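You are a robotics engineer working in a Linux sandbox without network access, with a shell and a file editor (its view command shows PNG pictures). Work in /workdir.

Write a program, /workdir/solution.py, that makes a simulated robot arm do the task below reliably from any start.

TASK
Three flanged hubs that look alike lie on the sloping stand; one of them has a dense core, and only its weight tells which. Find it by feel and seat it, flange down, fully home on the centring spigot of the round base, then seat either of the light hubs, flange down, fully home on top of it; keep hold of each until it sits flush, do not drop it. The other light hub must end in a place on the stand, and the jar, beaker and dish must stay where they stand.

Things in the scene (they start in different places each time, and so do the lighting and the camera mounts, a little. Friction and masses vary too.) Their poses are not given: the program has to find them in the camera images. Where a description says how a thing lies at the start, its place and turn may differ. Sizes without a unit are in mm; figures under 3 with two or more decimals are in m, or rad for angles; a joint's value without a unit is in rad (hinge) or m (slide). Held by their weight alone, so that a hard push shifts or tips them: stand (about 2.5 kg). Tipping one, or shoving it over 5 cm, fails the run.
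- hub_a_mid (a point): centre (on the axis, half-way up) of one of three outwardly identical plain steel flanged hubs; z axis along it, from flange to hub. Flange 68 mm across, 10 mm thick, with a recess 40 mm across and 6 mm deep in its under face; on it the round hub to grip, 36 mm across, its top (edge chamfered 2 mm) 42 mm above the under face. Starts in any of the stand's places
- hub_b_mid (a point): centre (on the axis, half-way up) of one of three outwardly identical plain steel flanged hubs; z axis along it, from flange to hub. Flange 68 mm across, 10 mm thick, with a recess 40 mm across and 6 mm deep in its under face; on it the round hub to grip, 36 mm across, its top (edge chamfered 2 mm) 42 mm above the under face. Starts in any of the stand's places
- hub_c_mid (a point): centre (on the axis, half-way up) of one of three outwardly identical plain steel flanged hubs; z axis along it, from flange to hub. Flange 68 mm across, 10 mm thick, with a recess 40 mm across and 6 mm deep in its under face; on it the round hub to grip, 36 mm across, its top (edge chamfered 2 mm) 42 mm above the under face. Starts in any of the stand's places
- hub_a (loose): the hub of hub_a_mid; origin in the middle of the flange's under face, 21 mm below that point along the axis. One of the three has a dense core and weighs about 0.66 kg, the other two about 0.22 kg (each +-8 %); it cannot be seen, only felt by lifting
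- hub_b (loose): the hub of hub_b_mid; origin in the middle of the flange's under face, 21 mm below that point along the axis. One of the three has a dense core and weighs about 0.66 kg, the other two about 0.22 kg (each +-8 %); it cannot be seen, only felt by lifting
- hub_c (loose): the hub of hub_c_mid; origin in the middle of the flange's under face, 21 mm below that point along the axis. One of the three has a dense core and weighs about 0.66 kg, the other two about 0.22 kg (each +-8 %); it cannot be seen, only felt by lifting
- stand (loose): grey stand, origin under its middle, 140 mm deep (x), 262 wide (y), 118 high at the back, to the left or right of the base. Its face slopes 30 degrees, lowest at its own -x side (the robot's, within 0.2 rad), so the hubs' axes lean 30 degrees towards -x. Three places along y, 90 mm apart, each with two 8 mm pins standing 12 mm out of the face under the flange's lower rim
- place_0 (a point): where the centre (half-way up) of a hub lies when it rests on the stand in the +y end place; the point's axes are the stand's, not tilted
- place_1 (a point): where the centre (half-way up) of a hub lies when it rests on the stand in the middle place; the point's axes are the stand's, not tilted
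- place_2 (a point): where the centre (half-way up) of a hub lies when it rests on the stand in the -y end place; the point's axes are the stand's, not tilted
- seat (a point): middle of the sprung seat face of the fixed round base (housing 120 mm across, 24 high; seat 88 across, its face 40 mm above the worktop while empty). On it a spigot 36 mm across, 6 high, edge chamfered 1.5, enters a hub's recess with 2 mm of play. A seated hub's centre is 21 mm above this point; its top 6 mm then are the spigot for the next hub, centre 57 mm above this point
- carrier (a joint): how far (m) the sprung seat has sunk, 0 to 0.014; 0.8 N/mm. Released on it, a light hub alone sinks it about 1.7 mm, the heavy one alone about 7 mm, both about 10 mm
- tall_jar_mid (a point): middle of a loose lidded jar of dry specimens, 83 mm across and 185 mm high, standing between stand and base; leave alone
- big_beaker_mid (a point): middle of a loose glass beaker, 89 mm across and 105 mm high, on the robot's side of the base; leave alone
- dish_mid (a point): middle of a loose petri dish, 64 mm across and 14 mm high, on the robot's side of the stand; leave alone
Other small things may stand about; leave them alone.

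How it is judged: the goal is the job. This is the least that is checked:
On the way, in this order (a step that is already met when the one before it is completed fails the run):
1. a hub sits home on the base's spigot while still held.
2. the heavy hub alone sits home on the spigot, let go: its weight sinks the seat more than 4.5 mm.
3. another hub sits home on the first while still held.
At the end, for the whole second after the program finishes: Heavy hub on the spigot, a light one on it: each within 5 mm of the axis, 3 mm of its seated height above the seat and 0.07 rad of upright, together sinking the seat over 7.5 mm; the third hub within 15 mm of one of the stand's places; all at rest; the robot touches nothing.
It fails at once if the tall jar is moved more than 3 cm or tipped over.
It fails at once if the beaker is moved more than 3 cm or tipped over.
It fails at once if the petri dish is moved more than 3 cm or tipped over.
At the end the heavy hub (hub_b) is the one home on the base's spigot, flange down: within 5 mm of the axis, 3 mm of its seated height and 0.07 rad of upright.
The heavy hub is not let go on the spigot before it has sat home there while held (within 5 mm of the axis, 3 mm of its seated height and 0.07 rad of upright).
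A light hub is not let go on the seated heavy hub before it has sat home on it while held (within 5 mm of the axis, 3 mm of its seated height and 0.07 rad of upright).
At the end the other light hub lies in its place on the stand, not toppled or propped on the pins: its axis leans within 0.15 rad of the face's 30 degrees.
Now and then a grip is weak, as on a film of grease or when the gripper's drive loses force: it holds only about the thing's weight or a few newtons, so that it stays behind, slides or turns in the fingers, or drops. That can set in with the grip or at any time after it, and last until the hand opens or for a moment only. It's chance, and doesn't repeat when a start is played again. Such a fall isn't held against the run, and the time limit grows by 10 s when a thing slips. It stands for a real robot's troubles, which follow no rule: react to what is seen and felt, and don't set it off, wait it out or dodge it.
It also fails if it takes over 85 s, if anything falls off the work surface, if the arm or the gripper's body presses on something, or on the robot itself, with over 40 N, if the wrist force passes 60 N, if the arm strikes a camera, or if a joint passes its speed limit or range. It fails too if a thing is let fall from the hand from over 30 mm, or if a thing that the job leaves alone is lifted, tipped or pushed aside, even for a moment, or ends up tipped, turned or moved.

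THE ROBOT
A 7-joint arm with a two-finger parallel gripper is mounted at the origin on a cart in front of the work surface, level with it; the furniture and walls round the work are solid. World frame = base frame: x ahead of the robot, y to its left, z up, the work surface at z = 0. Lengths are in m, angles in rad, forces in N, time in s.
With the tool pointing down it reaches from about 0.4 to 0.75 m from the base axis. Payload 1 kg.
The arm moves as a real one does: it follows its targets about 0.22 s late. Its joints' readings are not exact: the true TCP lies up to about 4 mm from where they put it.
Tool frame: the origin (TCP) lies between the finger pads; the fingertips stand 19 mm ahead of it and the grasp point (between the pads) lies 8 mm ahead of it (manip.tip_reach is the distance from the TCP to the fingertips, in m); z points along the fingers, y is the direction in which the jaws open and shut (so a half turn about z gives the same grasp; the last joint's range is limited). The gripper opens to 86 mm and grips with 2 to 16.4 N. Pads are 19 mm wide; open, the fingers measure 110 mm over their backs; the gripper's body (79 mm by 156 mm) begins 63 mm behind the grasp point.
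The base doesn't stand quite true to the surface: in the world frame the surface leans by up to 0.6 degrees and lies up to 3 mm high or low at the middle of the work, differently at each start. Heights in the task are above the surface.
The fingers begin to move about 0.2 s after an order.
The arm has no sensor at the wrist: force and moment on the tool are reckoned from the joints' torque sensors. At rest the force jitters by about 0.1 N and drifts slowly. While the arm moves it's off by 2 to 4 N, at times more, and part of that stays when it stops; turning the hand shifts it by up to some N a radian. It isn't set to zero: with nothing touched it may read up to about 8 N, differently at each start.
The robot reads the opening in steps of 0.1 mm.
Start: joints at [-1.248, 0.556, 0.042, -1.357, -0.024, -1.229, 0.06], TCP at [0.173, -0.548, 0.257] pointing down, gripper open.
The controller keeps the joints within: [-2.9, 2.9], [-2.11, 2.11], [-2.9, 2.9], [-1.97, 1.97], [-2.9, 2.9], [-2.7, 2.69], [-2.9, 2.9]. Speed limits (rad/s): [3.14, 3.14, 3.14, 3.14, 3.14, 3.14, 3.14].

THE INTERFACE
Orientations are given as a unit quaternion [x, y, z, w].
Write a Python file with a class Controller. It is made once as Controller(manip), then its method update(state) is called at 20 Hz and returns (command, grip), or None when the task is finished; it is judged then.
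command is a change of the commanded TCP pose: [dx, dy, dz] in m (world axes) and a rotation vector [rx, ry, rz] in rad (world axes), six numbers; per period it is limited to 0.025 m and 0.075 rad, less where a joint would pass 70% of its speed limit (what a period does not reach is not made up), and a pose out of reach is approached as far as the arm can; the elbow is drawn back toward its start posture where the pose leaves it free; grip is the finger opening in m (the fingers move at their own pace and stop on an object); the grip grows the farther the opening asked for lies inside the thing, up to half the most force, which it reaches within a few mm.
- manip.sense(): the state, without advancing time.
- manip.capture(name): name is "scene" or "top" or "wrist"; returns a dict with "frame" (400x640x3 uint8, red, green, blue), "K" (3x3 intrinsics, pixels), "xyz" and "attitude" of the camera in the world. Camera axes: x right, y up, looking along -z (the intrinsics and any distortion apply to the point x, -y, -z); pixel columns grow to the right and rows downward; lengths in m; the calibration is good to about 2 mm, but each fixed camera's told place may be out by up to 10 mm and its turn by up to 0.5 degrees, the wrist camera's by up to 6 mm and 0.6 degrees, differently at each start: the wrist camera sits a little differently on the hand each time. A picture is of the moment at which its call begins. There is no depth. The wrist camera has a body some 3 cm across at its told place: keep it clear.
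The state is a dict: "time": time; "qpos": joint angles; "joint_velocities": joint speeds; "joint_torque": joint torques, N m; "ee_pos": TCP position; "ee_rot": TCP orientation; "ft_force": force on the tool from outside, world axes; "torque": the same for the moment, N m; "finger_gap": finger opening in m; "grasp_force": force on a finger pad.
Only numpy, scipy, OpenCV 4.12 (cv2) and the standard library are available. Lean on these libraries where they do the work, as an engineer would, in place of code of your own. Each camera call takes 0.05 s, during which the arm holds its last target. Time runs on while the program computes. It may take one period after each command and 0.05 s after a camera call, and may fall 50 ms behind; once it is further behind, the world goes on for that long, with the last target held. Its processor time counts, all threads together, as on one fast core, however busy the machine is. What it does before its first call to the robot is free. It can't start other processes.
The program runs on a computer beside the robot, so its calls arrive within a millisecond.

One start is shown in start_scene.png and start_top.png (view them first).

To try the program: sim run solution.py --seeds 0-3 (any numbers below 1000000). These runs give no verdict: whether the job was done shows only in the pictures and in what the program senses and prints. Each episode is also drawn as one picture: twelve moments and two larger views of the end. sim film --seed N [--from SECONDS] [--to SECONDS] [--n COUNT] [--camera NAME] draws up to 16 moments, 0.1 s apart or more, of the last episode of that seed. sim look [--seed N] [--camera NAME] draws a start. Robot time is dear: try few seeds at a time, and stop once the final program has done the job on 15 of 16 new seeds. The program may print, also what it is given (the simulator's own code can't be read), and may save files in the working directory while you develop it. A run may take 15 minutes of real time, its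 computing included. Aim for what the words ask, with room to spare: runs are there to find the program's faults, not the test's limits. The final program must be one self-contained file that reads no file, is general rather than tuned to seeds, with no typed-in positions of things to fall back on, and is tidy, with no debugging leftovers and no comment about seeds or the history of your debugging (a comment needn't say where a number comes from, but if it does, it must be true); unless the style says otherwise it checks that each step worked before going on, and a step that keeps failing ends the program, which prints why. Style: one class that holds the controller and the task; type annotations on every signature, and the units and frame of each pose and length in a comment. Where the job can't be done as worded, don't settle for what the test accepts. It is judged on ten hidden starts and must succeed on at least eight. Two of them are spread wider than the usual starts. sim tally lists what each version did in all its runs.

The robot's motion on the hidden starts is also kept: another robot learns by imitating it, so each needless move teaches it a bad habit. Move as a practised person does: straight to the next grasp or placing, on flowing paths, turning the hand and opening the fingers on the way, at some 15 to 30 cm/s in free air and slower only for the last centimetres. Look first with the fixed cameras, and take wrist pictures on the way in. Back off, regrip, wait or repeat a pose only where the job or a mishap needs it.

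View /workdir/start_scene.png

View /workdir/start_top.png

```bash
cd /workdir; ls -la; sim --help; sim run --help; sim look --help; sim film --help; nproc; python3 -c "import numpy, scipy, cv2; print(numpy.__version__, scipy.__version__)"; pip list 2>/dev/null
```

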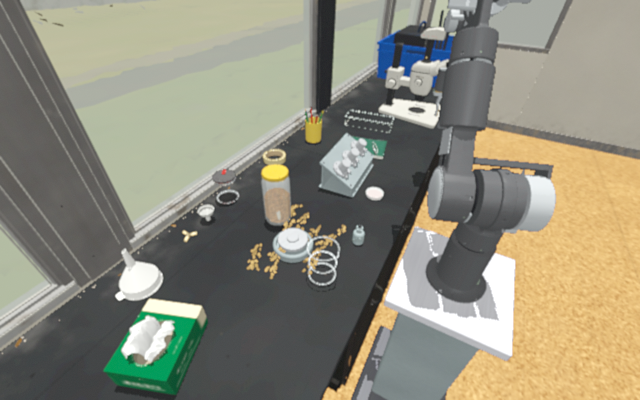

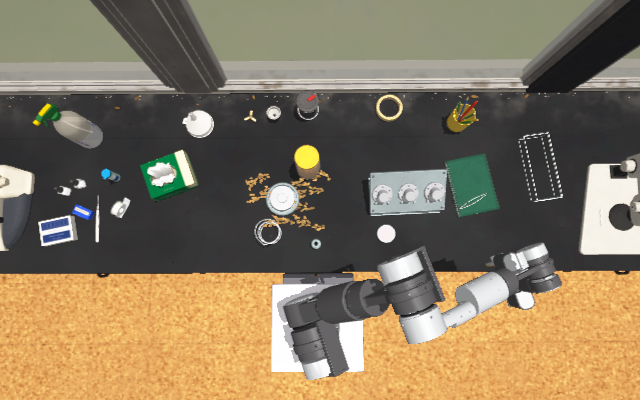

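```text
total 676
drwxr-xr-x  3 agent agent   4096 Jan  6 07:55 .
drwxr-xr-x 23 root  root    4096 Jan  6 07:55 ..
drwxr-xr-x  2 agent agent   4096 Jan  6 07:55 pics
-rw-r--r--  1 agent agent 340616 Jan  1  1970 start_scene.png
-rw-r--r--  1 agent agent 334837 Jan  1  1970 start_top.png
usage: sim [-h] {run,look,film,tally} ...

positional arguments:
  {run,look,film,tally}

options:
  -h, --help            show this help message and exit
usage: sim run [-h] [--seeds SEEDS] [--film] program

positional arguments:
  program

options:
  -h, --help     show this help message and exit
  --seeds SEEDS
  --film
usage: sim look [-h] [--seed SEED] [--camera CAMERA]

options:
  -h, --help       show this help message and exit
  --seed SEED
  --camera CAMERA
usage: sim film [-h] [--seed SEED] [--from START] [--to STOP] [--n N]
                [--camera CAMERA]

options:
  -h, --help       show this help message and exit
  --seed SEED
  --from START
  --to STOP
  --n N
  --camera CAMERA
4
2.3.5 1.16.1
```

```bash
cd /workdir; mkdir -p d; cat > probe.py <<'E'
import numpy as np, pickle, time, os, glob
class Controller:
    def __init__(s, manip):
        s.m=manip
        print([a for a in dir(manip) if not a.startswith('_')], manip.tip_reach)
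    def update(s, st):
        d={n:s.m.capture(n) for n in ('scene','top','wrist')}
        d['st']=st
        print(st)
        for n in ('scene','top','wrist'): print(n,{k:v for k,v in d[n].items() if k!='frame'})
        k=len(glob.glob('/workdir/d/p*.pkl'))
        pickle.dump(d,open(f'/workdir/d/p{k}.pkl','wb'))
        return None
E
sim run probe.py --seeds 0-0; ls d pics; sim look --seed 1 --camera top
```

```text
seed 0: ran (1.45 s)
  peaks (forces smoothed over 0.04 s; joint_speed as a share of its limit): {'wrist_N': 1.54, 'joint_speed': 0.01}
  printed:
    ['PlanningError', 'capture', 'sense', 'tip_reach'] 0.019
    {'time': 0.0, 'qpos': array([-1.24835731,  0.56693503,  0.04387001, -1.36633432, -0.02124661,
           -1.22935596,  0.06030433]), 'joint_velocities': array([-0.00342282,  0.00926433,  0.00017729, -0.00639519,  0.00217941,
            0.00115332,  0.00013503]), 'joint_torque': array([ -1.74459721, -31.77370755,  -3.17469585,  10.59618968,
            -1.4002503 ,   0.28542595,   0.09727558]), 'ee_pos': array([ 0.17318483, -0.54396183,  0.24782679]), 'ee_rot': array([ 0.80677854, -0.59076221, -0.00762015, -0.00709413]), 'ft_force': array([ 2.07279216,  2.05664687, -3.32194202]), 'torque': array([ 0.32710183, -0.1985915 ,  0.07909523]), 'grasp_force': 0.0, 'finger_gap': 0.085488}
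    scene {'K': array([[301.42438511,   0.        , 316.37243324],
           [  0.        , 301.42438511, 202.25988993],
           [  0.        ,   0.        ,   1.        ]]), 'xyz': array([0.12429247, 0.62608806, 0.67654594]), 'attitude': array([-0.09694465,  0.40938577,  0.88807771, -0.18526471])}
    top {'K': array([[457.65977969,   0.        , 318.19685266],
           [  0.        , 457.65977969, 199.41455839],
           [  0.        ,   0.        ,   1.        ]]), 'xyz': array([0.23585577, 0.01888311, 1.6454593 ]), 'attitude': array([-0.05127862,  0.0484366 ,  0.70552096, -0.70516989])}
    wrist {'K': array([[280.87315422,   0.        , 320.81875747],
           [  0.        , 280.87315422, 193.85240148],
           [  0.        ,   0.        ,   1.        ]]), 'xyz': array([ 0.17744565, -0.6170431 ,  0.37430226]), 'attitude': array([ 0.02033915, -0.13657504,  0.97884646, -0.15097414])}
1 run
d:
p0.pkl

pics:
picture: /workdir/pics/look_1.png
```

```bash
cd /workdir; sim run probe.py --seeds 1-11 | grep -A3 -E "^    (top|wrist|scene)" | grep -oE "(top|wrist|scene) .*|'xyz.*" | head -40; ls d pics; cat > v.py <<'E'
import pickle,cv2,numpy as np
T=[];S=[]
for k in range(12):
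    d=pickle.load(open(f'd/p{k}.pkl','rb'))
    T.append(cv2.resize(d['top']['frame'][90:290,140:500],None,fx=1.7,fy=1.7,interpolation=cv2.INTER_CUBIC))
    S.append(d['scene']['frame'])
cv2.imwrite('d/T.png',np.vstack([np.hstack(T[i:i+3]) for i in range(0,12,3)])[...,::-1])
cv2.imwrite('d/S.png',np.vstack([np.hstack(S[i:i+3]) for i in range(0,12,3)])[...,::-1])
cv2.imwrite('d/W.png',d['wrist']['frame'][...,::-1])
E
python3 v.py
```

View /workdir/d/T.png

View /workdir/d/S.png

View /workdir/d/W.png

```text
scene {'K': array([[301.42438511,   0.        , 316.37243324],
'xyz': array([0.14762593, 0.64976408, 0.67121697]), 'attitude': array([-0.09853719,  0.40778379,  0.88168063, -0.21596773])}
top {'K': array([[457.65977969,   0.        , 318.19685266],
'xyz': array([0.24394434, 0.01975653, 1.63660268]), 'attitude': array([-0.03921266,  0.0404942 ,  0.71265576, -0.69924556])}
wrist {'K': array([[280.87315422,   0.        , 320.81875747],
'xyz': array([ 0.17788267, -0.61818576,  0.38312308]), 'attitude': array([ 0.01863151, -0.12860791,  0.97994169, -0.1510866 ])}
scene {'K': array([[301.42438511,   0.        , 316.37243324],
'xyz': array([0.11703699, 0.62807358, 0.67813304]), 'attitude': array([-0.09780744,  0.4051755 ,  0.88476989, -0.20844363])}
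top {'K': array([[457.65977969,   0.        , 318.19685266],
'xyz': array([ 0.21724326, -0.00214903,  1.66731313]), 'attitude': array([-0.05464256,  0.04569886,  0.71610883, -0.69434426])}
wrist {'K': array([[280.87315422,   0.        , 320.81875747],
'xyz': array([ 0.17747681, -0.61703489,  0.37429676]), 'attitude': array([ 0.02033666, -0.13657716,  0.97884299, -0.15099501])}
scene {'K': array([[301.42438511,   0.        , 316.37243324],
'xyz': array([0.12236098, 0.64339686, 0.67584706]), 'attitude': array([-0.09752114,  0.41144455,  0.87984658, -0.21696316])}
top {'K': array([[457.65977969,   0.        , 318.19685266],
'xyz': array([0.21848011, 0.0044658 , 1.65788459]), 'attitude': array([-0.04948509,  0.04727273,  0.70984764, -0.70102271])}
wrist {'K': array([[280.87315422,   0.        , 320.81875747],
'xyz': array([ 0.17737096, -0.61589206,  0.3797807 ]), 'attitude': array([ 0.01945186, -0.13263894,  0.97936301, -0.15125025])}
scene {'K': array([[301.42438511,   0.        , 316.37243324],
'xyz': array([0.13924285, 0.65617375, 0.69810185]), 'attitude': array([-0.089718  ,  0.40831962,  0.88335052, -0.21193779])}
top {'K': array([[457.65977969,   0.        , 318.19685266],
'xyz': array([0.24299189, 0.01936455, 1.63405154]), 'attitude': array([-0.04599554,  0.05073681,  0.71769004, -0.69298715])}
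wrist {'K': array([[280.87315422,   0.        , 320.81875747],
'xyz': array([ 0.17735222, -0.61708901,  0.37428977]), 'attitude': array([ 0.02034326, -0.13655906,  0.97885986, -0.15090111])}
scene {'K': array([[301.42438511,   0.        , 316.37243324],
'xyz': array([0.13311018, 0.65425651, 0.67472482]), 'attitude': array([-0.10863551,  0.42119874,  0.87506741, -0.21224275])}
top {'K': array([[457.65977969,   0.        , 318.19685266],
'xyz': array([0.20939459, 0.00167606, 1.66021405]), 'attitude': array([-0.05459404,  0.05016793,  0.71322925, -0.69699835])}
wrist {'K': array([[280.87315422,   0.        , 320.81875747],
'xyz': array([ 0.17746153, -0.6170292 ,  0.37430529]), 'attitude': array([ 0.02034168, -0.13658237,  0.97884372, -0.15098492])}
scene {'K': array([[301.42438511,   0.        , 316.37243324],
'xyz': array([0.14782594, 0.65987061, 0.70082668]), 'attitude': array([-0.0994463 ,  0.41142363,  0.88439031, -0.19670998])}
top {'K': array([[457.65977969,   0.        , 318.19685266],
'xyz': array([ 0.22697672, -0.0046775 ,  1.66879314]), 'attitude': array([ 0.04666672, -0.04532412, -0.69663487,  0.71447029])}
wrist {'K': array([[280.87315422,   0.        , 320.81875747],
'xyz': array([ 0.17807829, -0.61906959,  0.37697213]), 'attitude': array([ 0.01955939, -0.13325781,  0.97932565, -0.15093393])}
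scene {'K': array([[301.42438511,   0.        , 316.37243324],
'xyz': array([0.1060458 , 0.63439326, 0.66972698]), 'attitude': array([-0.11079503,  0.42316765,  0.87451025, -0.20948847])}
top {'K': array([[457.65977969,   0.        , 318.19685266],
'xyz': array([0.22306231, 0.0124123 , 1.63322425]), 'attitude': array([-0.04347286,  0.05291245,  0.71005748, -0.70080579])}
d:
p0.pkl
p1.pkl
p10.pkl
p11.pkl
p2.pkl
p3.pkl
p4.pkl
p5.pkl
p6.pkl
p7.pkl
p8.pkl
p9.pkl

pics:
look_1.png
```

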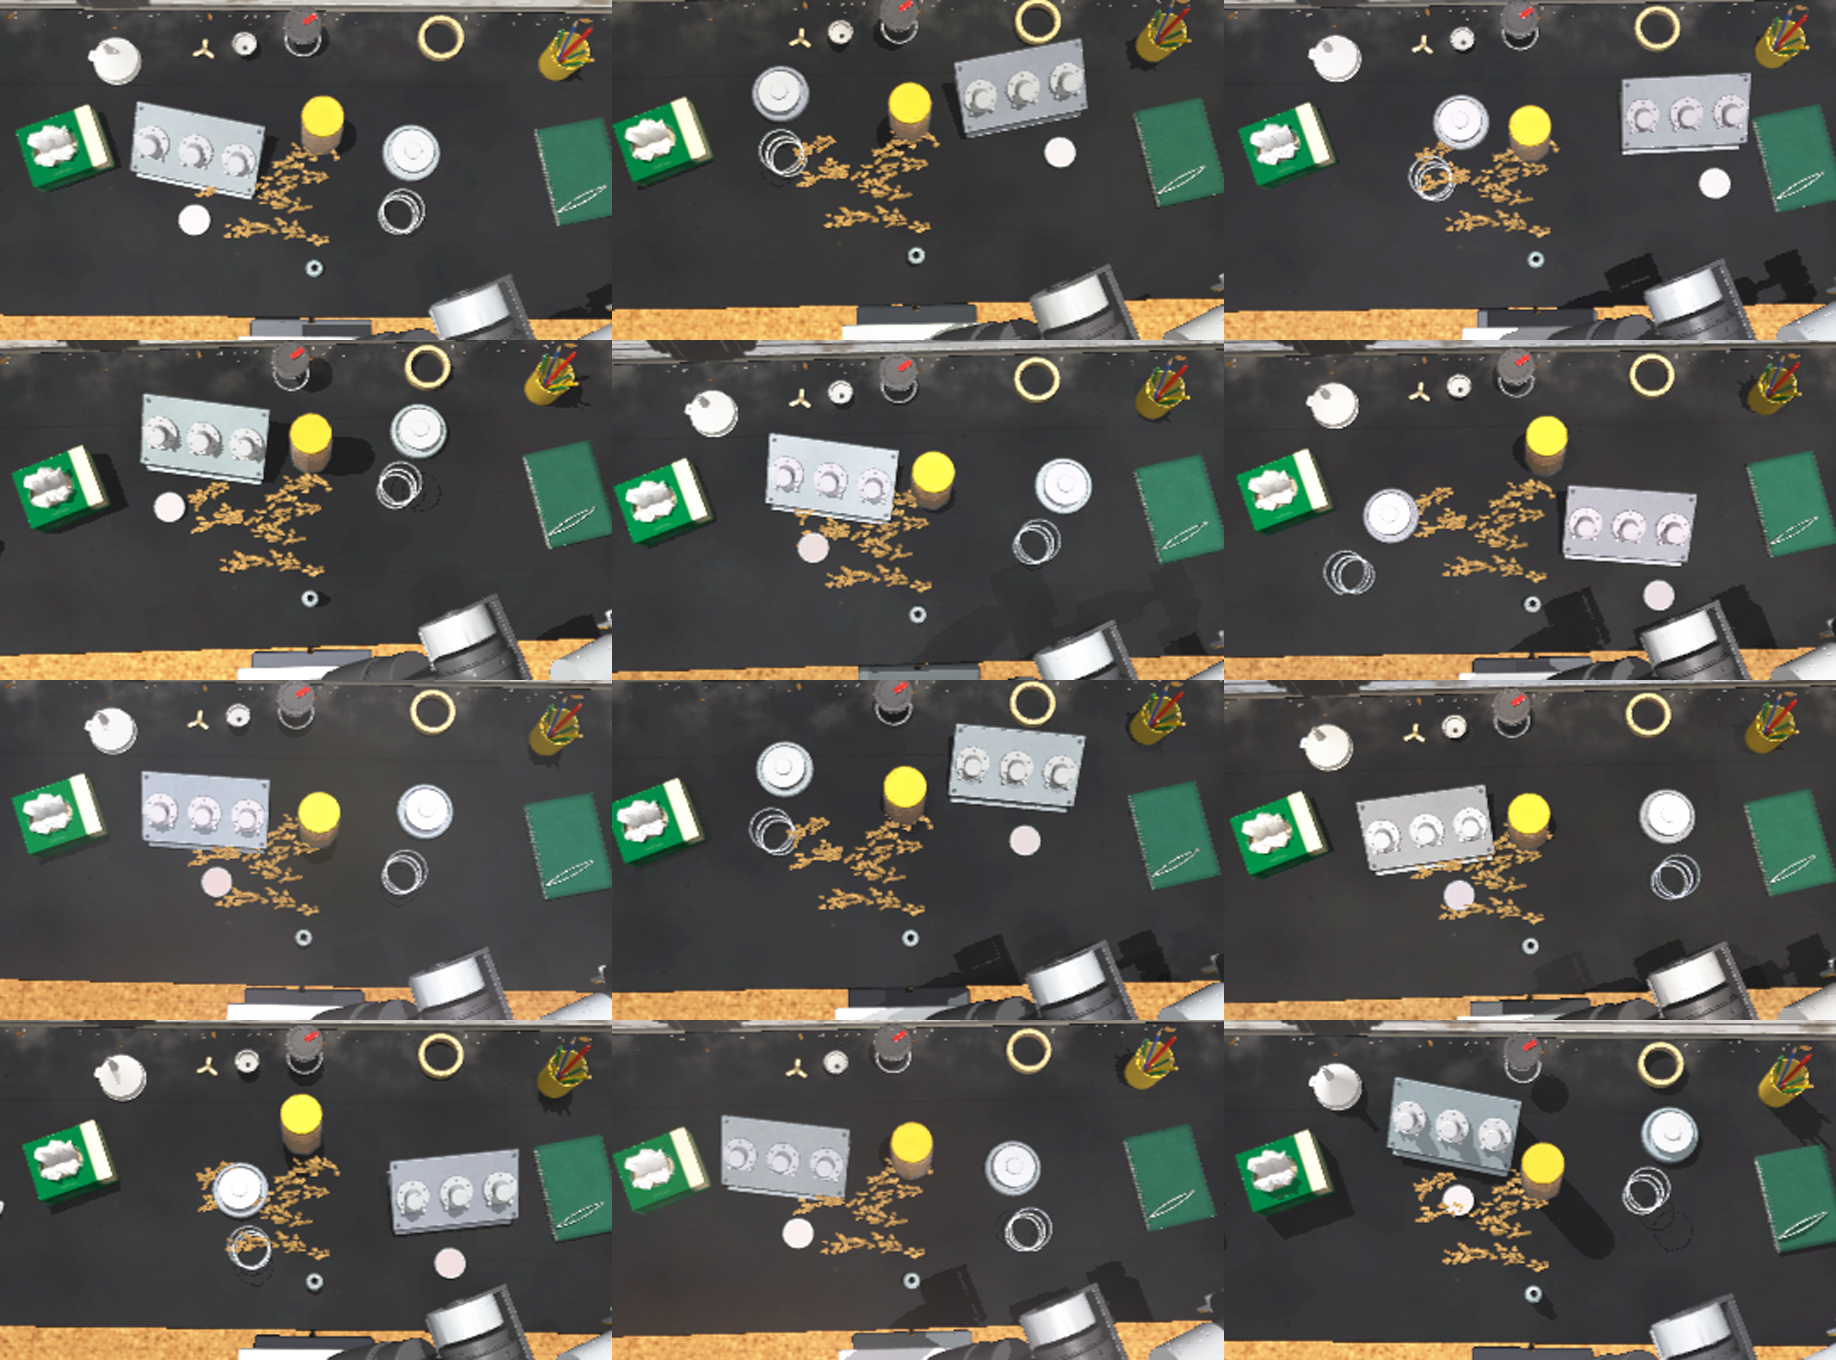

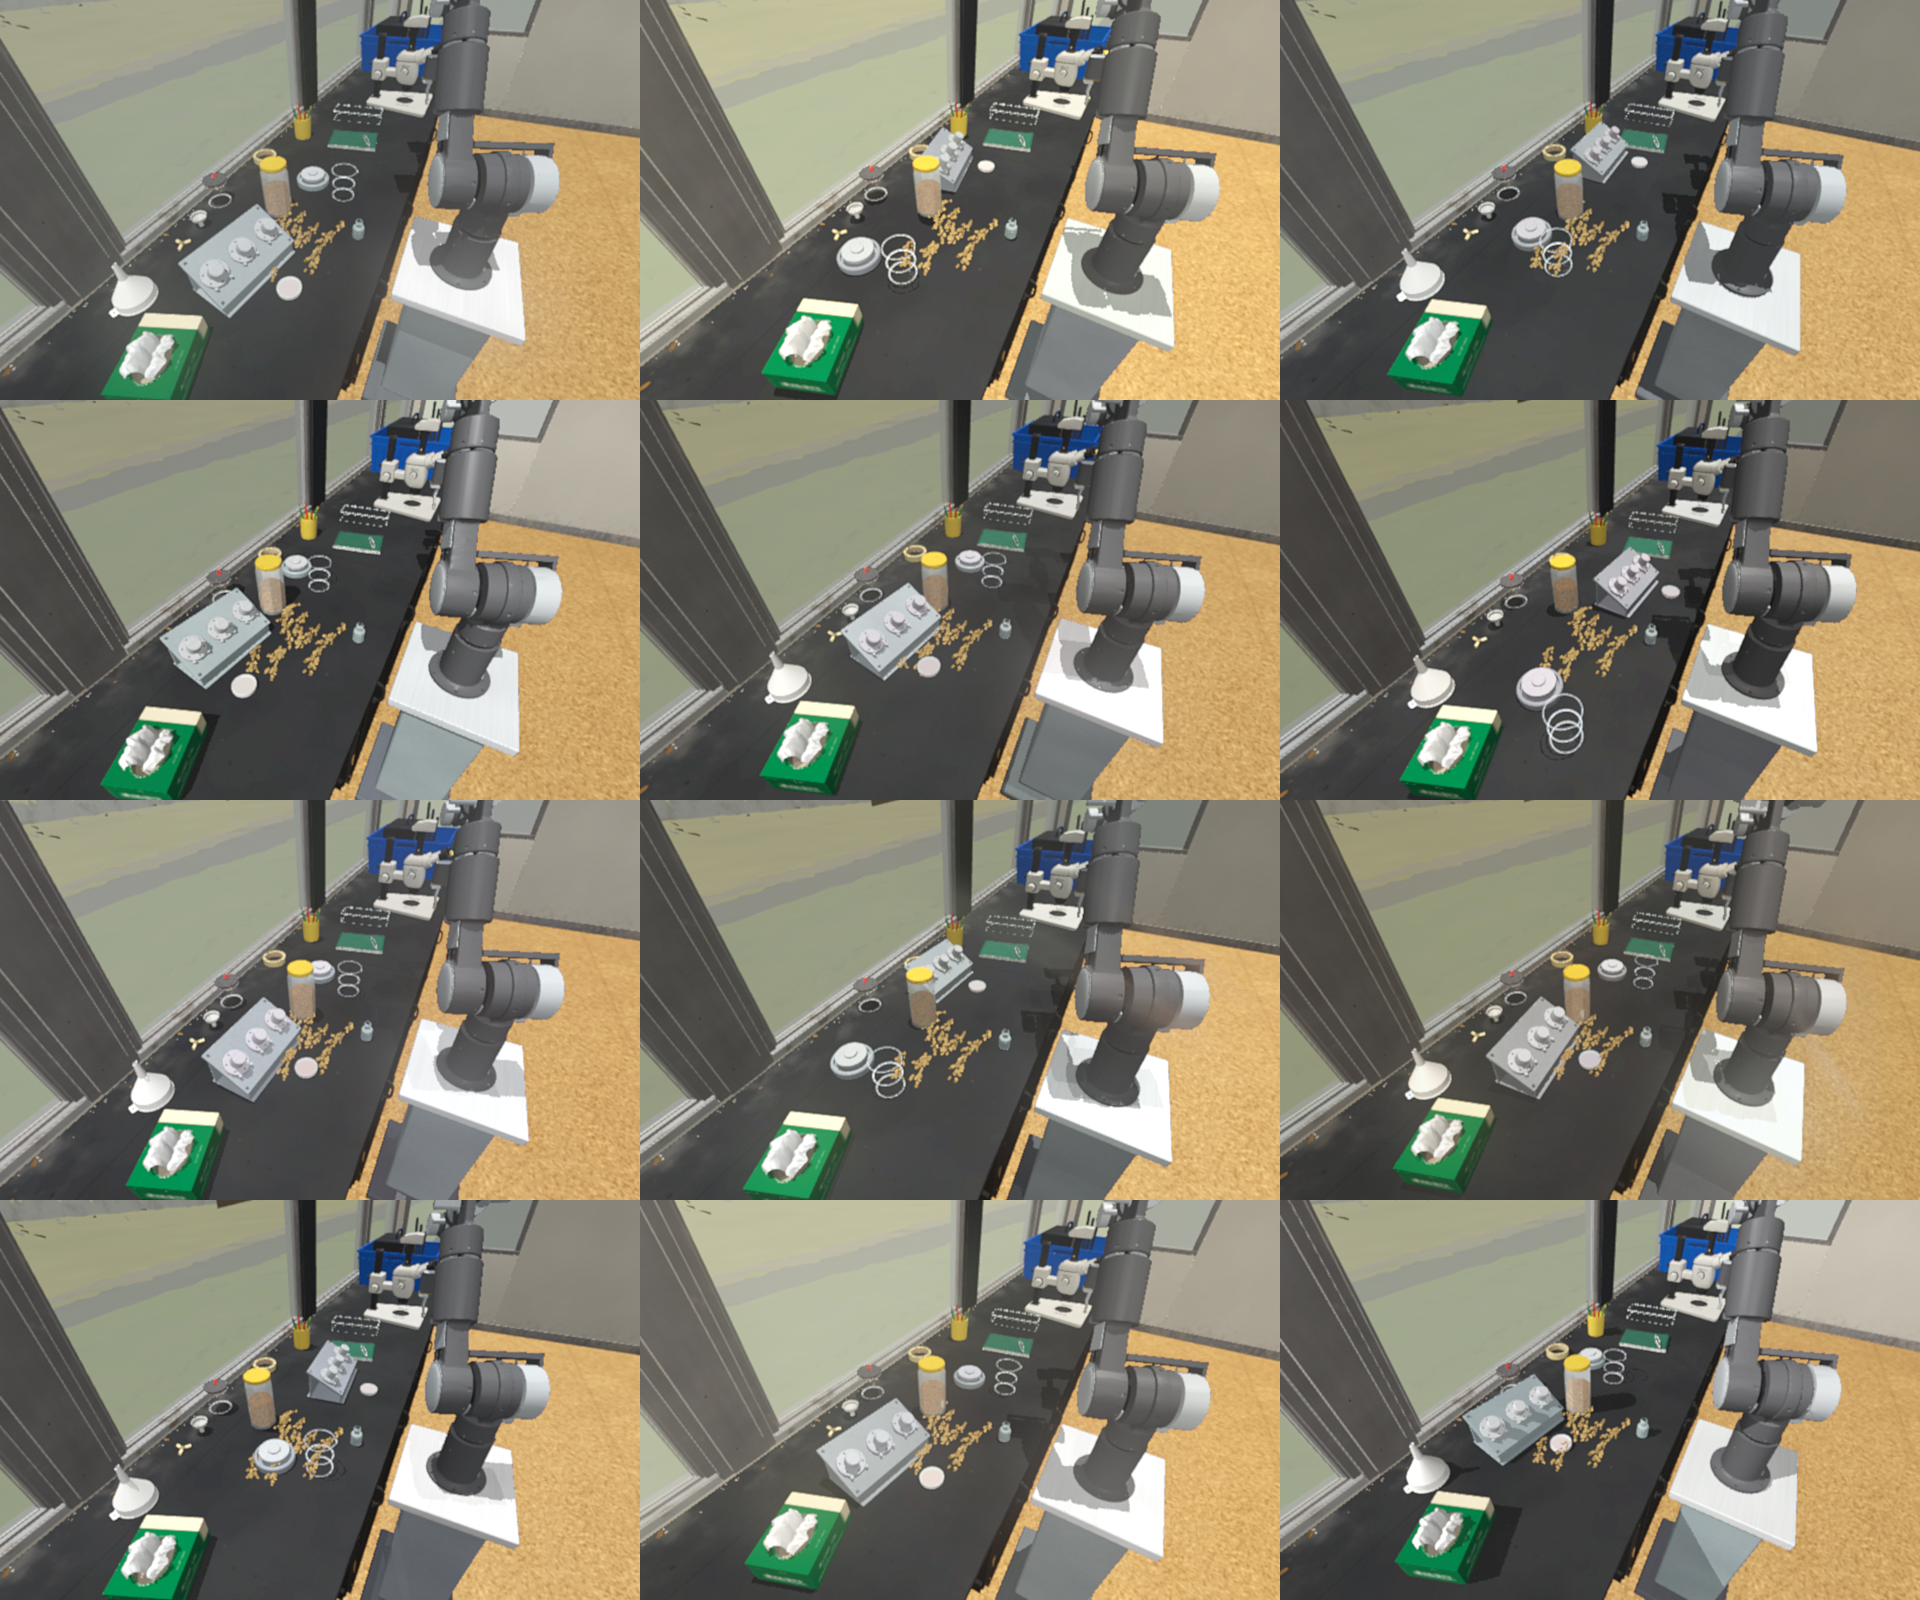

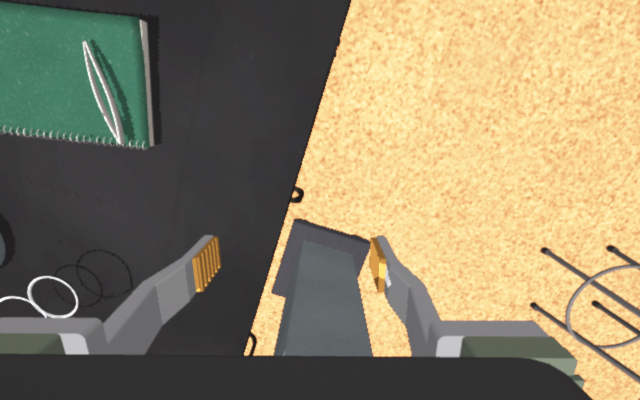

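```bash
cd /workdir; cat > v.py <<'E'
import pickle,cv2,numpy as np
from scipy.spatial.transform import Rotation as R
np.set_printoptions(precision=4,suppress=True,linewidth=150)
def proj(c,P):
    q=R.from_quat(c['attitude']).inv().apply(P-c['xyz'])*[1,-1,-1]
    return (q@c['K'].T)[:,:2]/q[:,2:]
out=[];F=[]
for k in range(12):
    d=pickle.load(open(f'd/p{k}.pkl','rb'));st=d['st'];w=d['wrist']
    Rt=R.from_quat(st['ee_rot'])
    print(k,st['ee_pos'],Rt.inv().apply(w['xyz']-st['ee_pos']),(Rt.inv()*R.from_quat(w['attitude'])).as_rotvec(),st['ft_force'],st['finger_gap'])
    xs=np.arange(0.9,0.3,-0.001);ys=np.arange(0.5,-0.5,-0.001)
    Y,X=np.meshgrid(ys,xs);P=np.stack([X,Y,0*X+0.05],-1).reshape(-1,3)
    uv=proj(d['top'],P).reshape(*X.shape,2).astype('f4')
    out.append(cv2.remap(d['top']['frame'],uv,None,cv2.INTER_CUBIC))
    F.append(cv2.resize(w['frame'][220:320,170:420],None,fx=2.5,fy=2.5,interpolation=cv2.INTER_CUBIC))
cv2.imwrite('d/T.png',np.vstack([np.hstack([out[1],out[3]]),np.hstack([out[9],out[11]])])[...,::-1])
cv2.imwrite('d/W.png',np.vstack([np.hstack(F[i:i+3]) for i in range(0,12,3)])[...,::-1])
E
python3 v.py
```

View /workdir/d/T.png

View /workdir/d/W.png

```text
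0 [ 0.1732 -0.544   0.2478] [ 0.0683  0.0177 -0.128 ] [2.0834 2.0854 0.2677] [ 2.0728  2.0566 -3.3219] 0.085488
1 [ 0.174  -0.548   0.2572] [ 0.0681  0.0172 -0.126 ] [2.0822 2.083  0.2724] [-0.2262 -3.3348 -0.8937] 0.085488
2 [ 0.1733 -0.5447  0.2545] [ 0.068   0.0173 -0.1259] [2.0819 2.0831 0.2725] [1.3885 0.9054 1.9091] 0.085488
3 [ 0.1732 -0.5439  0.2478] [ 0.0683  0.0177 -0.128 ] [2.0833 2.0855 0.2677] [-0.1722 -0.141  -3.2165] 0.085488
4 [ 0.173  -0.544   0.2478] [ 0.0683  0.0176 -0.128 ] [2.0836 2.0853 0.2678] [-4.4889 -1.2042 -0.8815] 0.085488
5 [ 0.1732 -0.5439  0.2478] [ 0.0683  0.0177 -0.128 ] [2.0834 2.0855 0.2677] [-0.3311 -2.1273 -0.7058] 0.085488
6 [ 0.174  -0.5472  0.2507] [ 0.0682  0.0175 -0.1272] [2.0829 2.0844 0.2696] [-0.2778  3.3486  0.2134] 0.085488
7 [ 0.1733 -0.5439  0.2478] [ 0.0683  0.0178 -0.128 ] [2.0833 2.0855 0.2677] [ 0.8244 -2.2371  0.0185] 0.085488
8 [ 0.1731 -0.544   0.2478] [ 0.0683  0.0176 -0.128 ] [2.0835 2.0853 0.2678] [-0.5032 -1.0908  2.5158] 0.085488
9 [ 0.173  -0.5441  0.2478] [ 0.0683  0.0176 -0.1279] [2.0836 2.0853 0.2678] [-0.942  -0.5357 -0.381 ] 0.085488
10 [ 0.173  -0.5448  0.2545] [ 0.068   0.0172 -0.1259] [2.0822 2.0829 0.2726] [1.6303 4.3856 2.5518] 0.085488
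11 [ 0.1732 -0.544   0.2478] [ 0.0683  0.0177 -0.128 ] [2.0834 2.0854 0.2677] [-2.0294  1.7934 -2.2184] 0.085488
```

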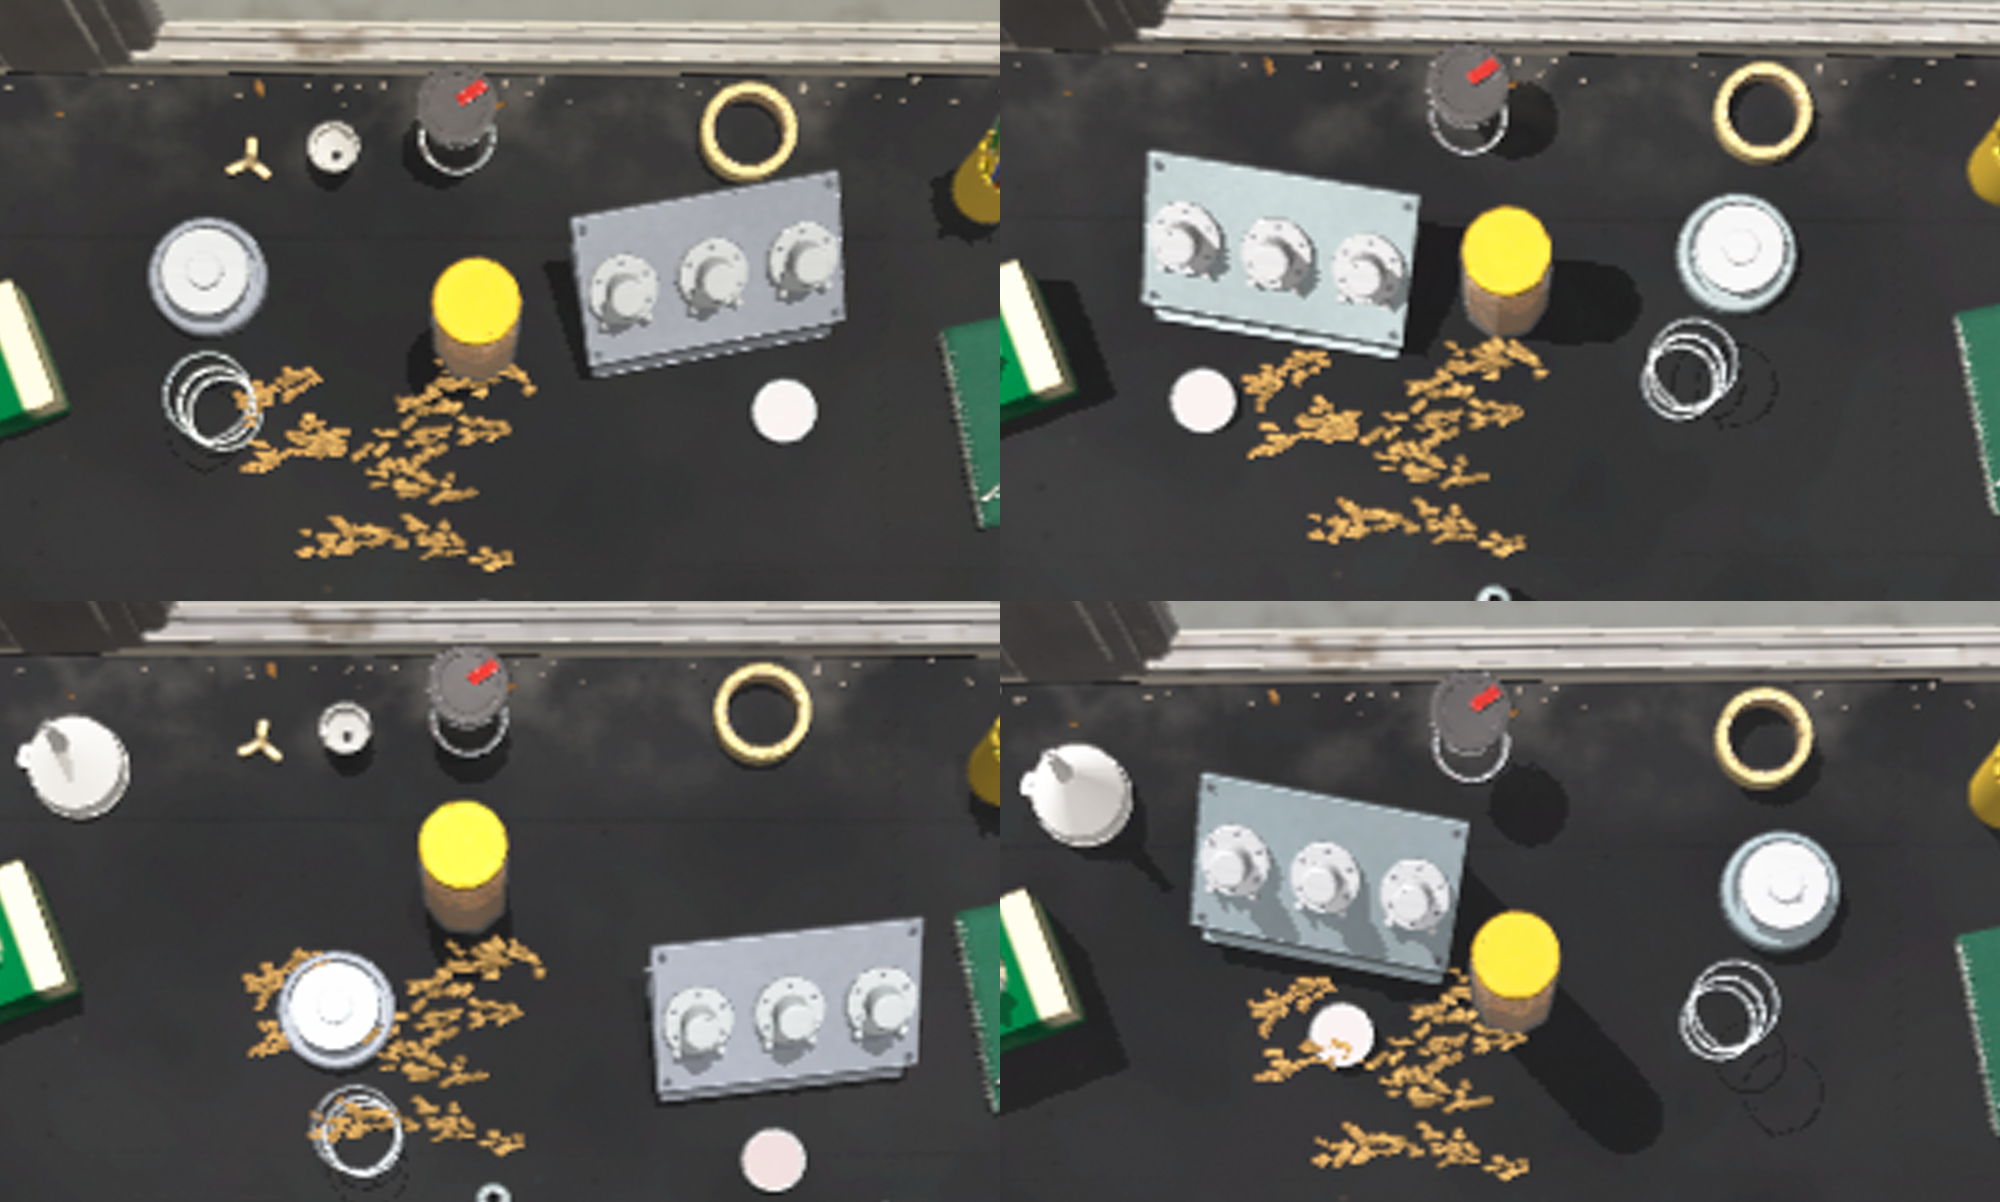

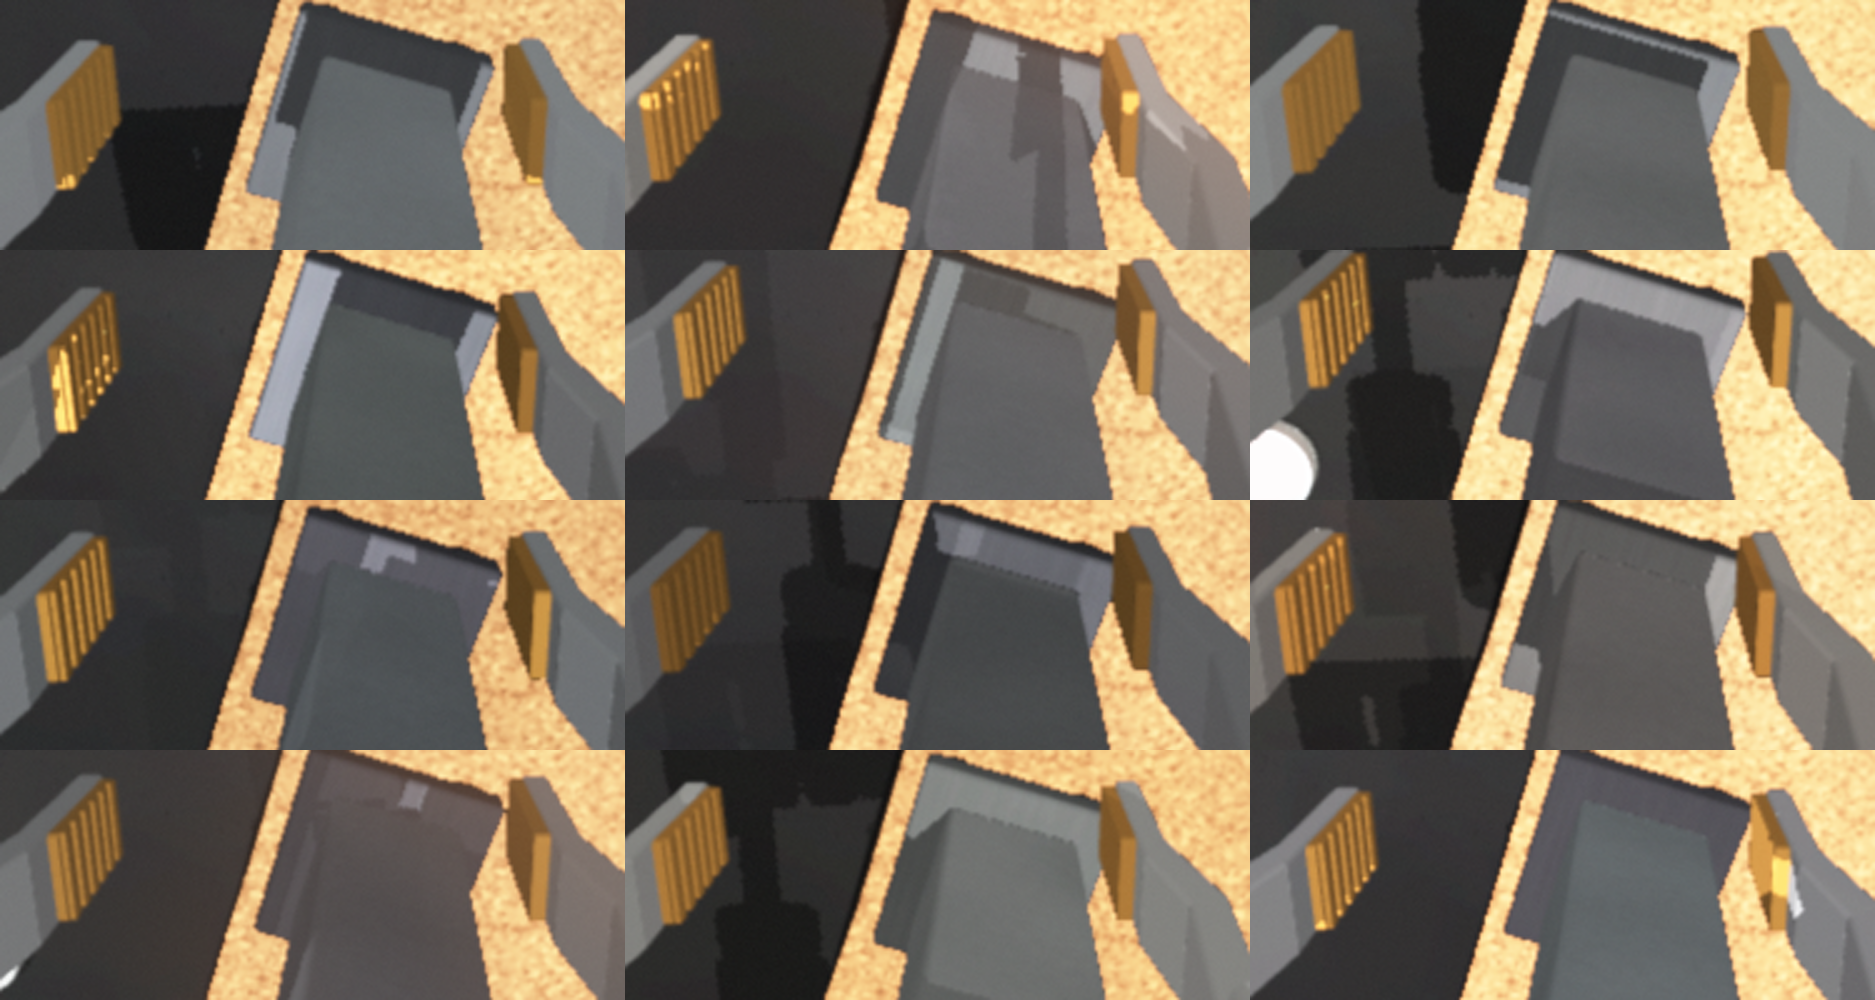

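```bash
cd /workdir; cat > coarse.py <<'E'
import cv2,numpy as np
from scipy.spatial.transform import Rotation as R
def proj(c,P):
    q=R.from_quat(c['attitude']).inv().apply(P-c['xyz'])*[1,-1,-1]
    return (q@c['K'].T)[:,:2]/q[:,2:]
C=0.004
xs=np.arange(0.28,0.92,C);ys=np.arange(-0.6,0.6,C)
def plan(c,z):
    X,Y=np.meshgrid(xs,ys,indexing='ij');P=np.stack([X,Y,0*X+z],-1).reshape(-1,3)
    return cv2.remap(c['frame'],proj(c,P).reshape(*X.shape,2).astype('f4'),None,cv2.INTER_LINEAR)
def grey(im):
    h=cv2.cvtColor(im,cv2.COLOR_RGB2HSV)
    return ((h[...,1]<60)&(h[...,2]>105)).astype('f4')
def best(m,inside,rim):
    k=inside/inside.sum()-rim/rim.sum()
    s=cv2.filter2D(m,-1,k.astype('f4'),borderType=cv2.BORDER_CONSTANT)
    i,j=np.unravel_index(s.argmax(),s.shape)
    return s[i,j],np.array([xs[i],ys[j]])
def find(c):
    g=np.arange(-45,46)*C;X,Y=np.meshgrid(g,g,indexing='ij');r=np.hypot(X,Y)
    m=grey(plan(c,0.075));res=[]
    for a in np.arange(-0.4,0.41,0.04):
        u=X*np.cos(a)+Y*np.sin(a);v=-X*np.sin(a)+Y*np.cos(a)
        d=np.maximum(abs(u)-0.078,abs(v)-0.131)
        res.append((*best(m,d<0,(d>0)&(d<0.016)),a))
    st=max(res,key=lambda t:t[0])
    b=best(grey(plan(c,0.024)),r<0.06,(r>0.06)&(r<0.072))
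    h=cv2.cvtColor(plan(c,0.185),cv2.COLOR_RGB2HSV)
    j=best(cv2.inRange(h,(22,130,130),(36,255,255)).astype('f4')/255,r<0.04,(r>0.042)&(r<0.052))
    return st,b,j
if __name__=='__main__':
    import pickle
    np.set_printoptions(precision=3,suppress=True)
    for k in range(12):
        s,b,j=find(pickle.load(open(f'd/p{k}.pkl','rb'))['top'])
        print(k,'%.2f'%s[0],s[1],'%.2f'%s[2],'| %.2f'%b[0],b[1],'| %.2f'%j[0],j[1], '%.3f %.3f'%(np.linalg.norm(j[1]-s[1]),np.linalg.norm(j[1]-b[1])))
E
python3 coarse.py
```

```text
0 0.88 [0.536 0.248] -0.20 | 0.89 [ 0.54  -0.204] | 1.00 [ 0.58  -0.012] 0.264 0.196
1 0.87 [ 0.62  -0.208] 0.16 | 0.94 [0.632 0.296] | 0.99 [0.568 0.024] 0.238 0.279
2 0.82 [ 0.588 -0.32 ] 0.04 | 0.90 [0.584 0.148] | 0.97 [0.54 0.  ] 0.324 0.154
3 0.77 [0.64 0.22] -0.16 | 0.89 [ 0.656 -0.24 ] | 0.97 [ 0.612 -0.004] 0.226 0.240
4 0.88 [0.564 0.176] -0.16 | 0.92 [ 0.54  -0.308] | 0.99 [ 0.548 -0.032] 0.209 0.276
5 0.93 [ 0.444 -0.196] -0.08 | 0.96 [0.484 0.3  ] | 1.00 [ 0.608 -0.032] 0.232 0.354
6 0.87 [0.548 0.208] -0.04 | 0.88 [ 0.568 -0.256] | 1.00 [ 0.528 -0.028] 0.237 0.231
7 0.78 [ 0.644 -0.22 ] -0.12 | 0.94 [0.656 0.264] | 0.99 [0.576 0.008] 0.238 0.268
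8 0.86 [0.536 0.204] 0.12 | 0.94 [ 0.56  -0.304] | 0.98 [ 0.536 -0.004] 0.208 0.301
9 0.91 [ 0.488 -0.28 ] 0.12 | 0.91 [0.496 0.164] | 1.00 [0.62  0.036] 0.342 0.178
10 0.88 [0.548 0.264] -0.12 | 0.98 [ 0.524 -0.216] | 0.98 [0.552 0.   ] 0.264 0.218
11 0.84 [0.616 0.172] -0.16 | 0.92 [ 0.62  -0.284] | 0.98 [ 0.516 -0.012] 0.209 0.291
```

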